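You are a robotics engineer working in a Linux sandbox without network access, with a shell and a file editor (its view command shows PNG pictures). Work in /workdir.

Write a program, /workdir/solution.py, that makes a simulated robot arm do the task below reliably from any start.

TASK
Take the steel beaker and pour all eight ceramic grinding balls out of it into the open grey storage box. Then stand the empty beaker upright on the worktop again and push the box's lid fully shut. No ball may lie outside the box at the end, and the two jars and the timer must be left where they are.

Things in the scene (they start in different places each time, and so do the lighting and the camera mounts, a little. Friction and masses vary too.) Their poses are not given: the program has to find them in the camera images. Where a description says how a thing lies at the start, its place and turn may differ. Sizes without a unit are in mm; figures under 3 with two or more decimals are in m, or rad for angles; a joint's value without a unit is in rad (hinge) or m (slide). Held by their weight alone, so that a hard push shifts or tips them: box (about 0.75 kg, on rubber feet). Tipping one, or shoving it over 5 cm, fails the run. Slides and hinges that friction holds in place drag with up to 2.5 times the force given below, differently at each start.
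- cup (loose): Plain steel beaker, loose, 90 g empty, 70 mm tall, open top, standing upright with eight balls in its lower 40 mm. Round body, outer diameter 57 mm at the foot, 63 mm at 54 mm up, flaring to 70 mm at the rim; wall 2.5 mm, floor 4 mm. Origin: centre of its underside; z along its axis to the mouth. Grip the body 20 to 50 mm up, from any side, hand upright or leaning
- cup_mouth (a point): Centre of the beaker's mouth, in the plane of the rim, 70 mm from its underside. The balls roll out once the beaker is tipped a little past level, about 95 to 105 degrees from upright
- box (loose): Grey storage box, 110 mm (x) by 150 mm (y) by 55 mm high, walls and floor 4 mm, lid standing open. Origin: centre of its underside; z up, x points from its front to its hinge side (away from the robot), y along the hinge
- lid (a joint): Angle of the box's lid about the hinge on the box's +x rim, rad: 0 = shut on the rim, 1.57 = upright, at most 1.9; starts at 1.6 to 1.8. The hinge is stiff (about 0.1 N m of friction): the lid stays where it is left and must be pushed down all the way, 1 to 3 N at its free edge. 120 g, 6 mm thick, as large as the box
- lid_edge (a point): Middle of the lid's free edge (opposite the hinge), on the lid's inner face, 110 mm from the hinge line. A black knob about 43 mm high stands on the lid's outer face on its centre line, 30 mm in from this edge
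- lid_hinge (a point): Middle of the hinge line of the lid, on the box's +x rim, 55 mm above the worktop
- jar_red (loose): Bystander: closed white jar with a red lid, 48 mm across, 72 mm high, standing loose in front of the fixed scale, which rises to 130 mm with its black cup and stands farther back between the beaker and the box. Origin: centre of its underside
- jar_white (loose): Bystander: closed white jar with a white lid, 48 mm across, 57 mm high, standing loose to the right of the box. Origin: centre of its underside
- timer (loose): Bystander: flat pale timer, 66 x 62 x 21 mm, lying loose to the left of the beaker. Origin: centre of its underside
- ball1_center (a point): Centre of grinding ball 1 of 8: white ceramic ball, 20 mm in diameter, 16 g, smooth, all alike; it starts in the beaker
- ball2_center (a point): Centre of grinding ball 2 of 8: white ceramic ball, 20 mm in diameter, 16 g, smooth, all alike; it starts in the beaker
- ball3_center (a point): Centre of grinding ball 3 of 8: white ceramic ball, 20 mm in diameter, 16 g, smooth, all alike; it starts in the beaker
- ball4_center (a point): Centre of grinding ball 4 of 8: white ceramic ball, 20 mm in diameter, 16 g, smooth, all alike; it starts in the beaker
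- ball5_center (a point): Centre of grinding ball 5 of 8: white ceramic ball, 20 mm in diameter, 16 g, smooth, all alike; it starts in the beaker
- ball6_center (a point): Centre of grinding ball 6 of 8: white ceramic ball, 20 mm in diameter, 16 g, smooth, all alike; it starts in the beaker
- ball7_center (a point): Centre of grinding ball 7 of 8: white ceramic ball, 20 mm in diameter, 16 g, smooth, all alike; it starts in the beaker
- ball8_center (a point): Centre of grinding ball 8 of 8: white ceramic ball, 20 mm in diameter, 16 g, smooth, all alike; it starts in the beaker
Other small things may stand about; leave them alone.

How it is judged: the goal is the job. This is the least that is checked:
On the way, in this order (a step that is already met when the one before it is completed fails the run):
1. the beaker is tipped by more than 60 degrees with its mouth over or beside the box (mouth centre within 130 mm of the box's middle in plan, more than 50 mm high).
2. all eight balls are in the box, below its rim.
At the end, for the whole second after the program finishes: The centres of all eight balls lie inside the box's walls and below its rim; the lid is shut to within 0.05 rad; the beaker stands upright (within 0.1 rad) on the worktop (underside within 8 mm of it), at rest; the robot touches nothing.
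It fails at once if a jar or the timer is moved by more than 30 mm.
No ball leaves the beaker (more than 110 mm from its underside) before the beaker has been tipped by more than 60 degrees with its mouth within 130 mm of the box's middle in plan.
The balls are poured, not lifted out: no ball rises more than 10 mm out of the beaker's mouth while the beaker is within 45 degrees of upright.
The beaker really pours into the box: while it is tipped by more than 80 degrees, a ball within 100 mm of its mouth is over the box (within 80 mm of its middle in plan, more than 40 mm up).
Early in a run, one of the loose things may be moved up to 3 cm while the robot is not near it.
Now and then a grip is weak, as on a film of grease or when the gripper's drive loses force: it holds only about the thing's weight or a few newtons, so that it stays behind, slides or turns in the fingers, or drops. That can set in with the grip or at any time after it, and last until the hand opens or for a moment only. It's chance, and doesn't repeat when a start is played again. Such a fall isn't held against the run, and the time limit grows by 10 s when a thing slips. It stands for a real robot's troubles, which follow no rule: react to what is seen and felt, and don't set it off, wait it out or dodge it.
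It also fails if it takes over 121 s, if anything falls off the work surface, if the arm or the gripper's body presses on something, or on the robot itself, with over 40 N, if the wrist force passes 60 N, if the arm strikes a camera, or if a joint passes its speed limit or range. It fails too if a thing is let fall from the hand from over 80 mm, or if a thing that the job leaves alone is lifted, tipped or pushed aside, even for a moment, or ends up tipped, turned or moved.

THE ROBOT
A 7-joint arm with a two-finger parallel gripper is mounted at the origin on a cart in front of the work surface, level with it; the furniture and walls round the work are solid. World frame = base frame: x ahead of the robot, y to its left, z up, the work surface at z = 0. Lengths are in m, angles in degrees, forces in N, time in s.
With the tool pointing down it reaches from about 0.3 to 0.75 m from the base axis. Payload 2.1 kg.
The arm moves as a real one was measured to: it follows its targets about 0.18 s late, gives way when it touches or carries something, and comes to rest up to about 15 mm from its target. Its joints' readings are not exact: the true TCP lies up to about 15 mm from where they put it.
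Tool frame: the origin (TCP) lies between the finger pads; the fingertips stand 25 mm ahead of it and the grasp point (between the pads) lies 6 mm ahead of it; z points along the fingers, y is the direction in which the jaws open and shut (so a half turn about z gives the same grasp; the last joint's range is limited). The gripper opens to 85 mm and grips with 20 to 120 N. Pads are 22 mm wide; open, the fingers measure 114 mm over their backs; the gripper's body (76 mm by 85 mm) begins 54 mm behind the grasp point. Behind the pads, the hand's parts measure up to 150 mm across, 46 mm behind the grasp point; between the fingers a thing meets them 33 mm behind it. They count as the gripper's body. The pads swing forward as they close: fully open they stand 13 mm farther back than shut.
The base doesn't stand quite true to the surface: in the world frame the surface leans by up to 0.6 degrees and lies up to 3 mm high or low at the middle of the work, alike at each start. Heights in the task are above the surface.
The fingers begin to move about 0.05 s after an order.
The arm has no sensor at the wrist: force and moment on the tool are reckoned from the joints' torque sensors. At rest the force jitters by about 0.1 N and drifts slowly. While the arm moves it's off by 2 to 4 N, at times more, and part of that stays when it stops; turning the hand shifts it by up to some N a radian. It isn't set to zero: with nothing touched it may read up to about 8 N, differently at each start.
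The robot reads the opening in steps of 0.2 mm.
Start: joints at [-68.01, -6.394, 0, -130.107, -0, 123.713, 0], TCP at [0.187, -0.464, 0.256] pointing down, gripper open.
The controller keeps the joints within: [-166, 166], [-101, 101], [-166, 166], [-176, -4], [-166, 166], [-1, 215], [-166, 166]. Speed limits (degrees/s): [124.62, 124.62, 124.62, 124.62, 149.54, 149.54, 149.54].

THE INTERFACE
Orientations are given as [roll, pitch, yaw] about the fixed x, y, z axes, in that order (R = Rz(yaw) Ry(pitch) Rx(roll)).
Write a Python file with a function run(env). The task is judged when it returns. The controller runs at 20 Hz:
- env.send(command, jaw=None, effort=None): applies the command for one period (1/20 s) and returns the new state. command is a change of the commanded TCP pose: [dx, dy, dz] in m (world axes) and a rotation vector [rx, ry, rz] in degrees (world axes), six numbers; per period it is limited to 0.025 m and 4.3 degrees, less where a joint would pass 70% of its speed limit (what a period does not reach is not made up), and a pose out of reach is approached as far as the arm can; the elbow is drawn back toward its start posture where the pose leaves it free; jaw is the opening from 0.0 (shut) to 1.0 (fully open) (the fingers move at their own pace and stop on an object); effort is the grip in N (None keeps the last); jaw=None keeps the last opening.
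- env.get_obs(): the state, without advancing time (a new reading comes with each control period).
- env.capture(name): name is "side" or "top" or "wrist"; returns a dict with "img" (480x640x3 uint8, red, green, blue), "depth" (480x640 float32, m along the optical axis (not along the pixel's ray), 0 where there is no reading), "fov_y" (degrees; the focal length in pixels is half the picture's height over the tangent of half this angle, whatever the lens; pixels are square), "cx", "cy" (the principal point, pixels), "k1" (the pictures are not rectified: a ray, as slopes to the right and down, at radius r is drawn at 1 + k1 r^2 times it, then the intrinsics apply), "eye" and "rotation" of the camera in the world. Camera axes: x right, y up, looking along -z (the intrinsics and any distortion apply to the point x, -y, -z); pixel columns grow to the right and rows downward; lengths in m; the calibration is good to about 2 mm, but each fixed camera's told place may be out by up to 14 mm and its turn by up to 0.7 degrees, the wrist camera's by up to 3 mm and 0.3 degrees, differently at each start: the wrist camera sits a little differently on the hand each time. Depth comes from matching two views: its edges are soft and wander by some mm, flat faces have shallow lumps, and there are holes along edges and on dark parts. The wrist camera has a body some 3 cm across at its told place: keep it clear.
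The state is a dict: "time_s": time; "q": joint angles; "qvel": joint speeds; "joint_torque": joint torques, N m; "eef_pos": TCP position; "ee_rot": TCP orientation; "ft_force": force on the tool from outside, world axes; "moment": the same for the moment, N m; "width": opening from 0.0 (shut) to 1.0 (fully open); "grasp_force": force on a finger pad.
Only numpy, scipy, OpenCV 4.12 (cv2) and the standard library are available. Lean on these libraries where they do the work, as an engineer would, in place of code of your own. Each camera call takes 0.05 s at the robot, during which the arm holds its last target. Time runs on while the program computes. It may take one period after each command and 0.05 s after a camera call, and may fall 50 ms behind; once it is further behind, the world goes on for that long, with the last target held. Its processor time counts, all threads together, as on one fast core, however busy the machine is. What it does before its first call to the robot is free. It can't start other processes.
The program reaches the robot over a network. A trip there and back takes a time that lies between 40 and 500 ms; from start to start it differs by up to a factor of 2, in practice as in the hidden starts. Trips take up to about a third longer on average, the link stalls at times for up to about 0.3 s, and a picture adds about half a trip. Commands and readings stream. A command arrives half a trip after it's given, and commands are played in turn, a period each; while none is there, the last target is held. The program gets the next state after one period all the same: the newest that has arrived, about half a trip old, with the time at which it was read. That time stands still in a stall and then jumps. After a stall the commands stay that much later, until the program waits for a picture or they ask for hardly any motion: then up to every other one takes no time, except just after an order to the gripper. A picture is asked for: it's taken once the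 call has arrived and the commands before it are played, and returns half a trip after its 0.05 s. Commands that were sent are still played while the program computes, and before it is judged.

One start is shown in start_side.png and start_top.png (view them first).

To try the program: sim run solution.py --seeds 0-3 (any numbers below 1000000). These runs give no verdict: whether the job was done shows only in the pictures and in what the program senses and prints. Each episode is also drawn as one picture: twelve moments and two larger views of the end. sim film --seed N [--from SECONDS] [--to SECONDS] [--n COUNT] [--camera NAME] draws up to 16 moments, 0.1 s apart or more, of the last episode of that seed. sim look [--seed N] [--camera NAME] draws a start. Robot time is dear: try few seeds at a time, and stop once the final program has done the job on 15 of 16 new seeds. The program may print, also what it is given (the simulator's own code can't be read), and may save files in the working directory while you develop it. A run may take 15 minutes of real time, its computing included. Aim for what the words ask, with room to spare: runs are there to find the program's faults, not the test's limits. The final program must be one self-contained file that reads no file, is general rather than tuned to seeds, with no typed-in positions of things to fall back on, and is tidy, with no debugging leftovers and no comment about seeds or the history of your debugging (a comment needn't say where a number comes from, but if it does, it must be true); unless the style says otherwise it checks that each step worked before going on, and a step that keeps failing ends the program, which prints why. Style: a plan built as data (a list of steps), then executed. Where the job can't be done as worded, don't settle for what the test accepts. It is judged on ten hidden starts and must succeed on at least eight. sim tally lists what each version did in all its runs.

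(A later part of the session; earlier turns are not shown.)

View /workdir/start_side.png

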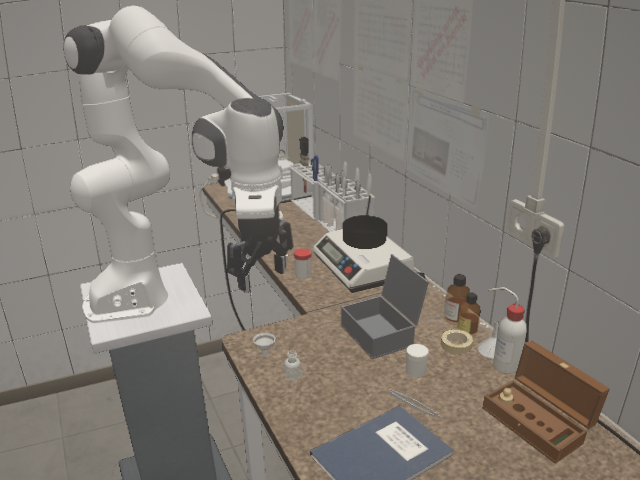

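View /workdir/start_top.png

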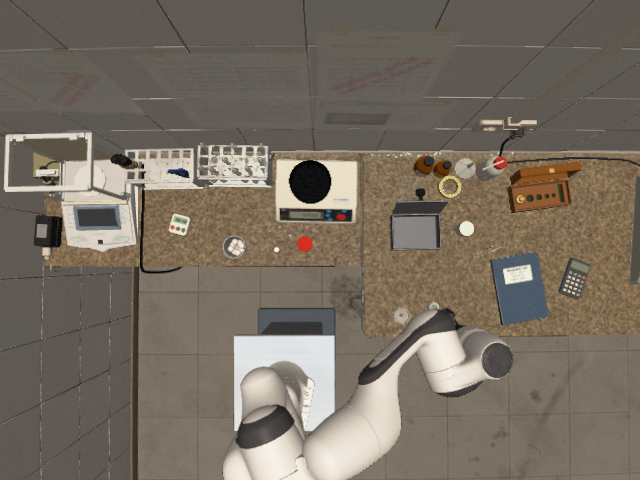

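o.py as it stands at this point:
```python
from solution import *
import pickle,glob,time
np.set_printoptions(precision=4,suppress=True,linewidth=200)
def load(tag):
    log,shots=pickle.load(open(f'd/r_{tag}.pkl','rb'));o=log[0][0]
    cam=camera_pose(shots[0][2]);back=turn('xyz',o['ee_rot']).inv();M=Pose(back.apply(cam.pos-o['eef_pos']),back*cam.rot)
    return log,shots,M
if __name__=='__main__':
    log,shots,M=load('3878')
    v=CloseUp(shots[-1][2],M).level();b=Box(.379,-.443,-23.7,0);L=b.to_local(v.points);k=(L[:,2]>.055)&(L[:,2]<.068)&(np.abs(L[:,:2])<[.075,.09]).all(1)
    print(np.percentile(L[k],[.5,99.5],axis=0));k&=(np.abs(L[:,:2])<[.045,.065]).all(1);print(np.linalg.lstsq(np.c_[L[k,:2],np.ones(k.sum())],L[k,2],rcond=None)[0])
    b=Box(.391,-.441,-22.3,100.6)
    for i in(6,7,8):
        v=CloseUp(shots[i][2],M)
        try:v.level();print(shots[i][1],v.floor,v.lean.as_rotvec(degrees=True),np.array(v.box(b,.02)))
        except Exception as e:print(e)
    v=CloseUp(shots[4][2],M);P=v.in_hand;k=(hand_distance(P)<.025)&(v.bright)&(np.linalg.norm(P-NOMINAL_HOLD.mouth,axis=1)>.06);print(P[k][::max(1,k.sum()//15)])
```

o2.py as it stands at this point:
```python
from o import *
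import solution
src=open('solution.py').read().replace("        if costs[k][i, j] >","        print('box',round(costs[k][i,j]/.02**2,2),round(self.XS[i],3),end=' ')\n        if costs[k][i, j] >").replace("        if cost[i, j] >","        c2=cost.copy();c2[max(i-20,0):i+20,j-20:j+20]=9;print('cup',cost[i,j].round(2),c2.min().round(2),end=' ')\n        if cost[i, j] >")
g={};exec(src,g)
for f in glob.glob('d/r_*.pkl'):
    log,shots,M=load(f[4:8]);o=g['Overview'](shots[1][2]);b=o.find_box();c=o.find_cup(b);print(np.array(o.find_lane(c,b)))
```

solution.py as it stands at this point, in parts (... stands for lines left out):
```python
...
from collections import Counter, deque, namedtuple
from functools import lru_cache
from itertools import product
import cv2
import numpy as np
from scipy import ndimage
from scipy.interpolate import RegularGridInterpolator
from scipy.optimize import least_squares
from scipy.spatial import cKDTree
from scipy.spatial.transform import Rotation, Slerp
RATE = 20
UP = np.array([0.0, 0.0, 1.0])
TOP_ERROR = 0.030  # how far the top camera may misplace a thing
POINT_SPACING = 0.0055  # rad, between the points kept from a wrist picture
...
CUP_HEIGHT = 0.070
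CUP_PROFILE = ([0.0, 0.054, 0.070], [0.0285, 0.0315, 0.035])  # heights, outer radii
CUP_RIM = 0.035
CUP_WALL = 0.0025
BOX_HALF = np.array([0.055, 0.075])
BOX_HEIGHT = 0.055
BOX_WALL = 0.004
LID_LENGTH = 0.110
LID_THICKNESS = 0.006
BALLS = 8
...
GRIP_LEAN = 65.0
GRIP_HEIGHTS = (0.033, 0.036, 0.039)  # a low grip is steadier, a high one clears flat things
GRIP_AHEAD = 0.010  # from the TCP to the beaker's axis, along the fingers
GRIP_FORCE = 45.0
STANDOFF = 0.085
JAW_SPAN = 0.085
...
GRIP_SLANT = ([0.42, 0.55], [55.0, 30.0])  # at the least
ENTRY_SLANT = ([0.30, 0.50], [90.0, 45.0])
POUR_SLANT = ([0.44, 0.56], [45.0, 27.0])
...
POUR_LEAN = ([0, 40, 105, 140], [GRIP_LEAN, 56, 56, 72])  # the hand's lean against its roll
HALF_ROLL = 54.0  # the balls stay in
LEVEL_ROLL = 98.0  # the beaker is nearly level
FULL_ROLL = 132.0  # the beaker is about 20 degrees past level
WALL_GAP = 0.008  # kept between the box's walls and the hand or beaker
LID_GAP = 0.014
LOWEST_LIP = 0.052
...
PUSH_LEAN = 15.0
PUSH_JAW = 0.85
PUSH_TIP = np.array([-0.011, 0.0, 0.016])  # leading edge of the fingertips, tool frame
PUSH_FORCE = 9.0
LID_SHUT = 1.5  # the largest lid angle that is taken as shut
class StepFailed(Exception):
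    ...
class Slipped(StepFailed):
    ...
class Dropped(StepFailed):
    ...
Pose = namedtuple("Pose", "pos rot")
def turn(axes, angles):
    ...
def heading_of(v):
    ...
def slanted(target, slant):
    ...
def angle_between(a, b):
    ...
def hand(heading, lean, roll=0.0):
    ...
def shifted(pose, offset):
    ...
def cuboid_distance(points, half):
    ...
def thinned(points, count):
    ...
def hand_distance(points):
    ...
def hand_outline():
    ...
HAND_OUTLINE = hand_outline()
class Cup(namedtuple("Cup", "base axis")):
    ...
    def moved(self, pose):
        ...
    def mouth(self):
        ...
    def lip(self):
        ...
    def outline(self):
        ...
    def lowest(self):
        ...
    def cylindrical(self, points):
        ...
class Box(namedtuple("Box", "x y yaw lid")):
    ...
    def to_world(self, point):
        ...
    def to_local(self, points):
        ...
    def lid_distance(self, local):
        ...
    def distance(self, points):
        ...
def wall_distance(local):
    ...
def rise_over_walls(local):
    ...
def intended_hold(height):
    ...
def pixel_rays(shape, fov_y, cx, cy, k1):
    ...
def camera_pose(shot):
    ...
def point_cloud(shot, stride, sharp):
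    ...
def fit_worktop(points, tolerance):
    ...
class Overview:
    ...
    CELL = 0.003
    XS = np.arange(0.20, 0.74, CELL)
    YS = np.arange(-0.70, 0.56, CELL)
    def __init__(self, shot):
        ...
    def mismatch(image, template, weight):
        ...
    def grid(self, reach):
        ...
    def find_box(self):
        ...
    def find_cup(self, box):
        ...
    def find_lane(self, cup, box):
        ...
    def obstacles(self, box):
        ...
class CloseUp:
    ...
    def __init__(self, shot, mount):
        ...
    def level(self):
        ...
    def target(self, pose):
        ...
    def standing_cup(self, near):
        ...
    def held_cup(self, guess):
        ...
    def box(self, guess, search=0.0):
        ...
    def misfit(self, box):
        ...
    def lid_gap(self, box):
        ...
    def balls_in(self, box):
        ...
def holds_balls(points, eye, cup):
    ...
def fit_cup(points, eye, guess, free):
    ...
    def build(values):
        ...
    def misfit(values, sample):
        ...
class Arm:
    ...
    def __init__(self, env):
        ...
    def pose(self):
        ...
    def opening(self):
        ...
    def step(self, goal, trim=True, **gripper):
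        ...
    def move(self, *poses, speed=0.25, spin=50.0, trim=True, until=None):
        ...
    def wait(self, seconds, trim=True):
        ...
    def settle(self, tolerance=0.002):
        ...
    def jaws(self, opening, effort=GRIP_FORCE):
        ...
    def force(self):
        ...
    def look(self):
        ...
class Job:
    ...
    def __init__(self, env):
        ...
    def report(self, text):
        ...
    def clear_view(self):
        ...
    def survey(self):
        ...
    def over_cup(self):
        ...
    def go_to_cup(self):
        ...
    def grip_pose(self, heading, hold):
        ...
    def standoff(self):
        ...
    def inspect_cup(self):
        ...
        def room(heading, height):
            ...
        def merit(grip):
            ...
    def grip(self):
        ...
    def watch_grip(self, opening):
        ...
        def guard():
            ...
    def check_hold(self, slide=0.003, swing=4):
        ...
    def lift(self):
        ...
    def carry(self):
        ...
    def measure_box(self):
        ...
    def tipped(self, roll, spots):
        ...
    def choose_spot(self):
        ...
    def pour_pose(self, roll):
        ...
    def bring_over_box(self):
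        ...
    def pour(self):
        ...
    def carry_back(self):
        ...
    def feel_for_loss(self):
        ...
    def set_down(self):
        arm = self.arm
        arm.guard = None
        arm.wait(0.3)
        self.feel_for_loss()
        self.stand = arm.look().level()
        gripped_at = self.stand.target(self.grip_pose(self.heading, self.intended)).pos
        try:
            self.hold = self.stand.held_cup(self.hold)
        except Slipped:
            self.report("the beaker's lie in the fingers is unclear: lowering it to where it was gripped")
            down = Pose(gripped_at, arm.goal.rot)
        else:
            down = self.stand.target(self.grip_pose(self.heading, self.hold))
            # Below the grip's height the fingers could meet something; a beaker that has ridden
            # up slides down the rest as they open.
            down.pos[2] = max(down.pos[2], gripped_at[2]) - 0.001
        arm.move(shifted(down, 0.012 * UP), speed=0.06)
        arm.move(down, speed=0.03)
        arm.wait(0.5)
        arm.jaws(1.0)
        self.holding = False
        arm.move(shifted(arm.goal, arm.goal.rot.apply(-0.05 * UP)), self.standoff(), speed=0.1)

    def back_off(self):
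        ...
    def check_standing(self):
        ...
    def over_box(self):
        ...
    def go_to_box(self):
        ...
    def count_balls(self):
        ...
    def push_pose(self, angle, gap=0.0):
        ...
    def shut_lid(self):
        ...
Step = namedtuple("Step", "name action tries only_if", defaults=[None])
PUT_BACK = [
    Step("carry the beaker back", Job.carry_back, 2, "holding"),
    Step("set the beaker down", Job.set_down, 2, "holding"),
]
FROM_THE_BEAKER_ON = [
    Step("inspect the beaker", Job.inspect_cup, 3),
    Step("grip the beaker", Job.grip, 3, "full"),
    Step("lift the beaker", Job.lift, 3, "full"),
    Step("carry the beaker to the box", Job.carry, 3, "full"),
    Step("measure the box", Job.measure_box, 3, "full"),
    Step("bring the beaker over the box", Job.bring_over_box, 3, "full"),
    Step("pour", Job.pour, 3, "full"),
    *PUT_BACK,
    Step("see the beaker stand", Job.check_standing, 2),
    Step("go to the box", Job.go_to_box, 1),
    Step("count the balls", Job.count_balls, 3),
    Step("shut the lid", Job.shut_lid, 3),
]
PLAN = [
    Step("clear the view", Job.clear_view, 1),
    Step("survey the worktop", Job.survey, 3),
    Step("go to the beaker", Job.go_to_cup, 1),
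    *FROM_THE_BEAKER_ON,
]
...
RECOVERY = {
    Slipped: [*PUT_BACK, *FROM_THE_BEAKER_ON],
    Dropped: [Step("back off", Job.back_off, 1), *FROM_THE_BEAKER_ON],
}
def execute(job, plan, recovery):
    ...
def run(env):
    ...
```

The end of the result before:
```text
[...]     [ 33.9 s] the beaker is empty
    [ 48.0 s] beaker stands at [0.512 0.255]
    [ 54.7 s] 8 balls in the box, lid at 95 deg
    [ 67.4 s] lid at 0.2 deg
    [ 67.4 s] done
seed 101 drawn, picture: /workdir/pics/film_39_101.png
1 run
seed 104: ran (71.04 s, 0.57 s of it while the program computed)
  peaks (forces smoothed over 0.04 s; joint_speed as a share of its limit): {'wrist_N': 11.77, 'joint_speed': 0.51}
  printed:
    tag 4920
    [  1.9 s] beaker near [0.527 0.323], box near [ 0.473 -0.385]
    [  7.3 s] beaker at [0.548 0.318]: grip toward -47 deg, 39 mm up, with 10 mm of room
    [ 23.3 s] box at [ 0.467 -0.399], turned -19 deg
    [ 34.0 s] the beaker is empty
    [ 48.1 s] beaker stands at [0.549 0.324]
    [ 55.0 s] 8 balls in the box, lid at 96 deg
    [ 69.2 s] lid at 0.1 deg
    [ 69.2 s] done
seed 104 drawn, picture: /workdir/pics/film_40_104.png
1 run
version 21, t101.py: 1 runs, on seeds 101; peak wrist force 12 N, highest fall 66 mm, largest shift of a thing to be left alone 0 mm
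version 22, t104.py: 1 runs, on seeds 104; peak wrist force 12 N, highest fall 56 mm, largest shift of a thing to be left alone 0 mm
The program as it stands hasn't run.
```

```bash
cd /workdir; cat > o2.py <<'E'
from o import *
ims=[]
for tag,c0,h,hh in(('0461',[.515,.25,0],-14,.033),('4920',[.548,.318,0],-47,.039)):
    log,shots,M=load(tag);v=CloseUp(shots[2][2],M).level();c=v.standing_cup(np.array(c0));ims+=[shots[2][2]['img'][...,::-1]]
    k=(np.linalg.norm(v.points[:,:2]-c.base[:2],axis=1)>.045)&(v.points[:,2]>.01)&(v.points[:,2]<.03)&(v.points[:,0]<.58)&(v.points[:,1]<.42)
    j=Job.__new__(Job);j.cup=c;g=j.grip_pose(h,intended_hold(hh));T=g.rot.inv().apply(v.points[k]-g.pos)
    print(tag,'model',np.sort(hand_distance(T))[[0,4]],'finger',np.sort(cuboid_distance(np.c_[T[:,0],np.abs(T[:,1]),T[:,2]]-[0,.05,-.007],[.011,.008,.02]))[[0,4]],'top',np.percentile(v.points[k,2],95))
cv2.imwrite('a.png',np.hstack(ims))
E
python3 o2.py
```

View /workdir/a.png

```text
0461 model [0.0107 0.0111] finger [0.0118 0.0128] top 0.024708987318488737
4920 model [0.0092 0.0094] finger [0.0218 0.0221] top 0.021622432922221827
```

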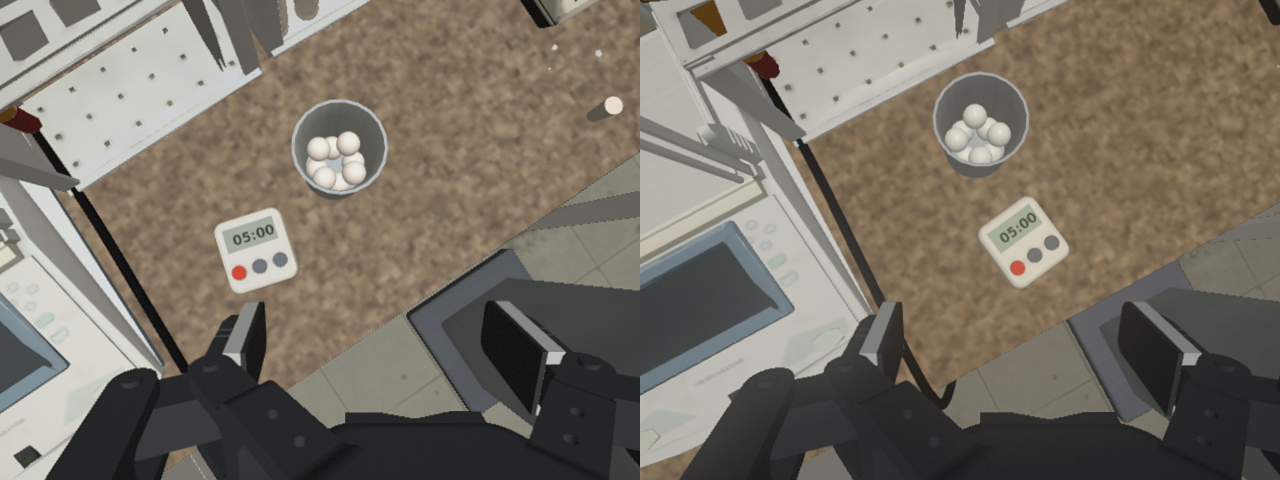

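```bash
cd /workdir; cat > ed.py <<'E'
s=open('solution.py').read()
a='''        arm.move(shifted(arm.goal, arm.goal.rot.apply(-0.05 * UP)), self.standoff(), speed=0.1)
'''
b='''        # Rise first, so that the fingertips do not sweep over the worktop.
        arm.move(shifted(arm.goal, 0.012 * UP), shifted(arm.goal, arm.goal.rot.apply(-0.05 * UP) + 0.02 * UP),
                 self.standoff(), speed=0.07)
'''
assert s.count(a)==1;open('solution.py','w').write(s.replace(a,b))
E
python3 ed.py; sim run solution.py --seeds 200-203 | grep -v drawn; sim tally | tail -1
```

```text
seed 200: ran (70.71 s, 0.17 s of it while the program computed)
  peaks (forces smoothed over 0.04 s; joint_speed as a share of its limit): {'wrist_N': 14.6, 'joint_speed': 0.52}
  printed:
    [  2.0 s] beaker near [0.554 0.26 ], box near [ 0.431 -0.391]
    [  7.2 s] beaker at [0.566 0.268]: grip toward -5 deg, 33 mm up, with 20 mm of room
    [ 22.8 s] box at [ 0.43 -0.35], turned -17 deg
    [ 33.3 s] the beaker is empty
    [ 48.0 s] beaker stands at [0.563 0.273]
    [ 54.7 s] 8 balls in the box, lid at 98 deg
    [ 68.8 s] lid at 0.0 deg
    [ 68.8 s] done
seed 201: ran (69.83 s, 0.15 s of it while the program computed)
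  peaks (forces smoothed over 0.04 s; joint_speed as a share of its limit): {'wrist_N': 13.52, 'joint_speed': 0.5}
  printed:
    [  2.0 s] beaker near [0.524 0.095], box near [ 0.47  -0.421]
    [  6.9 s] beaker at [0.527 0.079]: grip toward -49 deg, 33 mm up, with 25 mm of room
    [ 21.5 s] box at [ 0.457 -0.448], turned -5 deg
    [ 33.0 s] the beaker is empty
    [ 47.0 s] beaker stands at [0.529 0.085]
    [ 53.3 s] 8 balls in the box, lid at 99 deg
    [ 67.7 s] lid at 0.0 deg
    [ 67.7 s] done
seed 202: ran (68.32 s, 0.22 s of it while the program computed)
  peaks (forces smoothed over 0.04 s; joint_speed as a share of its limit): {'wrist_N': 13.71, 'joint_speed': 0.51}
  printed:
    [  2.0 s] beaker near [0.449 0.203], box near [ 0.404 -0.448]
    [  7.2 s] beaker at [0.443 0.206]: grip toward -17 deg, 33 mm up, with 25 mm of room
    [ 22.4 s] box at [ 0.385 -0.426], turned -1 deg
    [ 33.3 s] the beaker is empty
    [ 47.2 s] beaker stands at [0.441 0.213]
    [ 53.6 s] 8 balls in the box, lid at 95 deg
    [ 66.4 s] lid at -0.1 deg
    [ 66.4 s] done
seed 203: ran (71.16 s, 0.13 s of it while the program computed)
  peaks (forces smoothed over 0.04 s; joint_speed as a share of its limit): {'wrist_N': 13.18, 'joint_speed': 0.51}
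  printed:
    [  2.0 s] beaker near [0.467 0.296], box near [ 0.452 -0.463]
    [  7.4 s] beaker at [0.478 0.267]: grip toward -12 deg, 33 mm up, with 12 mm of room
    [ 22.3 s] box at [ 0.476 -0.481], turned -16 deg
    [ 33.2 s] the beaker is empty
    [ 48.1 s] beaker stands at [0.48  0.274]
    [ 55.3 s] 8 balls in the box, lid at 95 deg
    [ 69.3 s] lid at 0.0 deg
    [ 69.3 s] done
4 run
version 23, solution.py as it stands: 4 runs, on seeds 200-203; peak wrist force 15 N, highest fall 78 mm, largest shift of a thing to be left alone 0 mm
```

```bash
cd /workdir; sim run solution.py --seeds 204-209 | grep -v drawn; sim tally | tail -1
```

```text
seed 204: ran (82.97 s, 0.31 s of it while the program computed)
  peaks (forces smoothed over 0.04 s; joint_speed as a share of its limit): {'wrist_N': 14.13, 'joint_speed': 0.49}
  printed:
    [  2.0 s] beaker near [0.482 0.179], box near [ 0.473 -0.385]
    [  7.3 s] beaker at [0.477 0.189]: grip toward -34 deg, 33 mm up, with 25 mm of room
    [ 14.7 s] could not grip the beaker: the beaker slid 10 mm and turned 3 deg
    [ 23.1 s] beaker at [0.475 0.189]: grip toward -34 deg, 33 mm up, with 25 mm of room
    [ 37.3 s] box at [ 0.478 -0.387], turned -16 deg
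    [ 47.6 s] the beaker is empty
    [ 61.0 s] beaker stands at [0.475 0.195]
    [ 67.3 s] 8 balls in the box, lid at 91 deg
    [ 81.1 s] lid at 0.1 deg
    [ 81.1 s] done
seed 205: ran (70.44 s, 0.26 s of it while the program computed)
  peaks (forces smoothed over 0.04 s; joint_speed as a share of its limit): {'wrist_N': 13.51, 'joint_speed': 0.52}
  printed:
    [  1.8 s] beaker near [0.434 0.269], box near [ 0.422 -0.403]
    [  7.7 s] beaker at [0.441 0.266]: grip toward -24 deg, 33 mm up, with 25 mm of room
    [ 22.6 s] box at [ 0.425 -0.404], turned -14 deg
    [ 33.3 s] the beaker is empty
    [ 47.5 s] beaker stands at [0.438 0.273]
    [ 54.2 s] 8 balls in the box, lid at 96 deg
    [ 68.4 s] lid at -0.1 deg
    [ 68.4 s] done
seed 206: ran (64.04 s, 0.17 s of it while the program computed)
  peaks (forces smoothed over 0.04 s; joint_speed as a share of its limit): {'wrist_N': 13.52, 'joint_speed': 0.52}
  printed:
    [  1.9 s] beaker near [0.497 0.113], box near [ 0.527 -0.34 ]
    [  6.8 s] beaker at [0.511 0.111]: grip toward -47 deg, 33 mm up, with 25 mm of room
    [ 19.8 s] box at [ 0.546 -0.332], turned -13 deg
    [ 30.2 s] the beaker is empty
    [ 43.3 s] beaker stands at [0.514 0.118]
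    [ 49.2 s] 8 balls in the box, lid at 102 deg
    [ 62.2 s] lid at 0.0 deg
    [ 62.2 s] done
seed 207: ran (66.78 s, 0.14 s of it while the program computed)
  peaks (forces smoothed over 0.04 s; joint_speed as a share of its limit): {'wrist_N': 13.82, 'joint_speed': 0.52}
  printed:
    [  1.9 s] beaker near [0.464 0.152], box near [ 0.431 -0.451]
    [  6.7 s] beaker at [0.488 0.153]: grip toward -38 deg, 33 mm up, with 25 mm of room
    [ 20.9 s] box at [ 0.45 -0.46], turned -5 deg
    [ 31.4 s] the beaker is empty
    [ 45.5 s] beaker stands at [0.486 0.162]
    [ 51.8 s] 8 balls in the box, lid at 101 deg
    [ 64.9 s] lid at -0.0 deg
    [ 64.9 s] done
seed 208: ran (69.96 s, 0.33 s of it while the program computed)
  peaks (forces smoothed over 0.04 s; joint_speed as a share of its limit): {'wrist_N': 12.13, 'joint_speed': 0.52}
  printed:
    [  2.0 s] beaker near [0.5   0.326], box near [ 0.428 -0.403]
    [  7.6 s] beaker at [0.505 0.323]: grip toward -34 deg, 33 mm up, with 22 mm of room
    [ 22.3 s] box at [ 0.431 -0.422], turned -6 deg
    [ 33.0 s] the beaker is empty
    [ 48.0 s] beaker stands at [0.502 0.329]
    [ 54.7 s] 8 balls in the box, lid at 102 deg
    [ 68.0 s] lid at -0.0 deg
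    [ 68.0 s] done
seed 209: ran (65.9 s, 0.15 s of it while the program computed)
  peaks (forces smoothed over 0.04 s; joint_speed as a share of its limit): {'wrist_N': 14.8, 'joint_speed': 0.51}
  printed:
    [  1.9 s] beaker near [0.566 0.092], box near [ 0.515 -0.382]
    [  6.8 s] beaker at [0.569 0.104]: grip toward -46 deg, 33 mm up, with 25 mm of room
    [ 20.6 s] box at [ 0.498 -0.352], turned -23 deg
    [ 30.9 s] the beaker is empty
    [ 44.4 s] beaker stands at [0.573 0.112]
    [ 50.5 s] 8 balls in the box, lid at 93 deg
    [ 64.1 s] lid at 0.1 deg
    [ 64.1 s] done
6 run
version 23, solution.py as it stands: 10 runs, on seeds 200-209; peak wrist force 15 N, highest fall 80 mm, largest shift of a thing to be left alone 0 mm
```

```bash
cd /workdir; sim run solution.py --seeds 210-215 | grep -v drawn; sim tally | tail -1
python3 -c "
import cv2,glob,numpy as np
R=[]
for s in range(200,216):
    f=sorted(glob.glob(f'pics/film_*_{s}.png'))[-1];im=cv2.imread(f)[675:]
    r=np.hstack([cv2.resize(im[30:260,170:470],(235,180)),im[140:320,700:1100][:,:235]]);cv2.putText(r,str(s),(5,20),0,.7,(0,255,255),2);R.append(r)
cv2.imwrite('a.png',np.vstack([np.hstack(R[i:i+4]) for i in range(0,16,4)]))"
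```

View /workdir/a.png

```text
seed 210: ran (67.42 s, 0.13 s of it while the program computed)
  peaks (forces smoothed over 0.04 s; joint_speed as a share of its limit): {'wrist_N': 14.9, 'joint_speed': 0.53}
  printed:
    [  2.0 s] beaker near [0.443 0.236], box near [ 0.407 -0.439]
    [  7.4 s] beaker at [0.444 0.262]: grip toward -24 deg, 33 mm up, with 25 mm of room
    [ 21.6 s] box at [ 0.41  -0.389], turned -3 deg
    [ 32.3 s] the beaker is empty
    [ 46.5 s] beaker stands at [0.444 0.268]
    [ 52.9 s] 8 balls in the box, lid at 91 deg
    [ 65.5 s] lid at -0.1 deg
    [ 65.5 s] done
seed 211: ran (69.08 s, 0.28 s of it while the program computed)
  peaks (forces smoothed over 0.04 s; joint_speed as a share of its limit): {'wrist_N': 13.35, 'joint_speed': 0.51}
  printed:
    [  1.9 s] beaker near [0.539 0.2  ], box near [ 0.365 -0.382]
    [  7.2 s] beaker at [0.554 0.204]: grip toward -36 deg, 33 mm up, with 25 mm of room
    [ 21.9 s] box at [ 0.384 -0.35 ], turned -3 deg
    [ 32.5 s] the beaker is empty
    [ 46.7 s] beaker stands at [0.553 0.212]
    [ 52.9 s] 8 balls in the box, lid at 95 deg
    [ 67.2 s] lid at 0.1 deg
    [ 67.2 s] done
seed 212: ran (71.19 s, 0.28 s of it while the program computed)
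  peaks (forces smoothed over 0.04 s; joint_speed as a share of its limit): {'wrist_N': 10.87, 'joint_speed': 0.52}
  printed:
    [  2.0 s] beaker near [0.449 0.302], box near [ 0.461 -0.487]
    [  7.5 s] beaker at [0.446 0.303]: grip toward -23 deg, 33 mm up, with 25 mm of room
    [ 22.3 s] box at [ 0.478 -0.467], turned 2 deg
    [ 32.9 s] the beaker is empty
    [ 47.8 s] beaker stands at [0.445 0.309]
    [ 54.6 s] 8 balls in the box, lid at 94 deg
    [ 69.2 s] lid at 0.0 deg
    [ 69.2 s] done
seed 213: ran (68.16 s, 0.2 s of it while the program computed)
  peaks (forces smoothed over 0.04 s; joint_speed as a share of its limit): {'wrist_N': 14.35, 'joint_speed': 0.52}
  printed:
    [  1.9 s] beaker near [0.533 0.278], box near [ 0.491 -0.352]
    [  7.3 s] beaker at [0.55 0.26]: grip toward -10 deg, 33 mm up, with 14 mm of room
    [ 22.3 s] box at [ 0.489 -0.379], turned -11 deg
    [ 32.8 s] the beaker is empty
    [ 47.0 s] beaker stands at [0.547 0.266]
    [ 53.7 s] 8 balls in the box, lid at 96 deg
    [ 66.4 s] lid at 0.1 deg
    [ 66.4 s] done
seed 214: ran (67.53 s, 0.12 s of it while the program computed)
  peaks (forces smoothed over 0.04 s; joint_speed as a share of its limit): {'wrist_N': 15.34, 'joint_speed': 0.51}
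  printed:
    [  1.9 s] beaker near [0.422 0.275], box near [ 0.341 -0.379]
    [  7.1 s] beaker at [0.434 0.282]: grip toward -22 deg, 33 mm up, with 25 mm of room
    [ 21.7 s] box at [ 0.331 -0.368], turned 5 deg
    [ 33.0 s] the beaker is empty
    [ 47.2 s] beaker stands at [0.432 0.289]
    [ 53.5 s] 8 balls in the box, lid at 97 deg
    [ 65.8 s] lid at 0.0 deg
    [ 65.8 s] done
seed 215: ran (69.29 s, 0.32 s of it while the program computed)
  peaks (forces smoothed over 0.04 s; joint_speed as a share of its limit): {'wrist_N': 12.29, 'joint_speed': 0.51}
  printed:
    [  2.0 s] beaker near [0.479 0.161], box near [ 0.467 -0.436]
    [  7.1 s] beaker at [0.486 0.154]: grip toward -38 deg, 33 mm up, with 25 mm of room
    [ 21.6 s] box at [ 0.474 -0.438], turned 4 deg
    [ 32.6 s] the beaker is empty
    [ 46.9 s] beaker stands at [0.486 0.158]
    [ 53.1 s] 8 balls in the box, lid at 97 deg
    [ 67.3 s] lid at 0.1 deg
    [ 67.3 s] done
6 run
version 23, solution.py as it stands: 16 runs, on seeds 200-215; peak wrist force 15 N, highest fall 81 mm, largest shift of a thing to be left alone 0 mm
```

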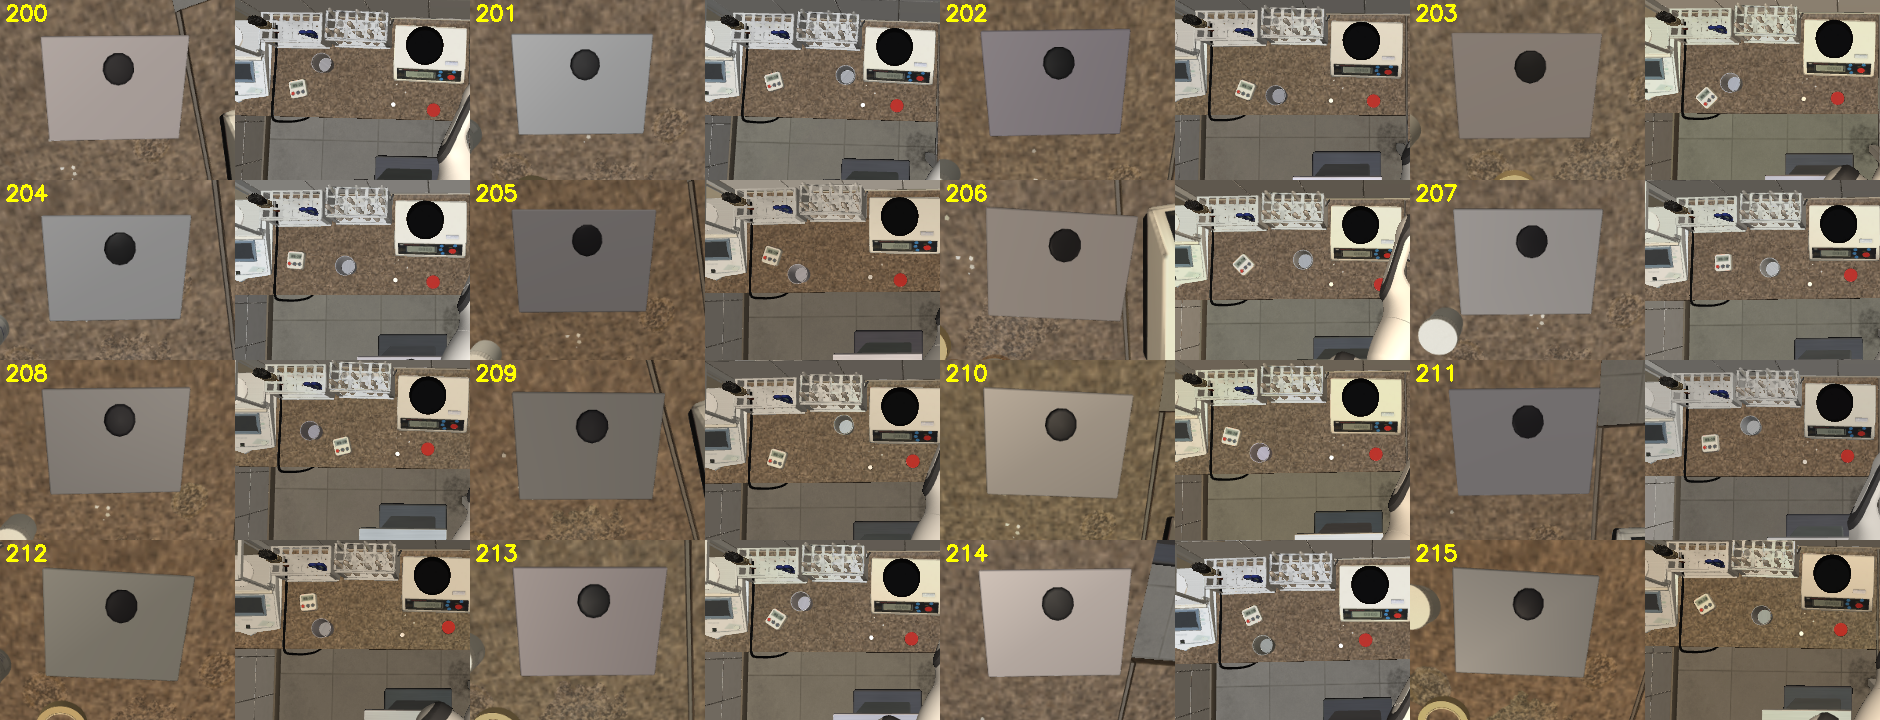

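```bash
cd /workdir; grep -n -i "dbg\|seed\|open(\|pickle\|todo" solution.py; grep -n "print(" solution.py; wc -l solution.py; mkdir -p scratch; for f in *.py *.sh out_*.txt a.png b.png c.png h_*.png d; do [ "$f" != solution.py ] && mv "$f" scratch/; done; rm -rf __pycache__; ls; sim tally | tail -1
```

```text
590:        print(f"[{self.arm.state['time_s']:5.1f} s] {text}")
943 solution.py
pics
scratch
solution.py
start_side.png
start_top.png
version 23, solution.py as it stands: 16 runs, on seeds 200-215; peak wrist force 15 N, highest fall 81 mm, largest shift of a thing to be left alone 0 mm
```

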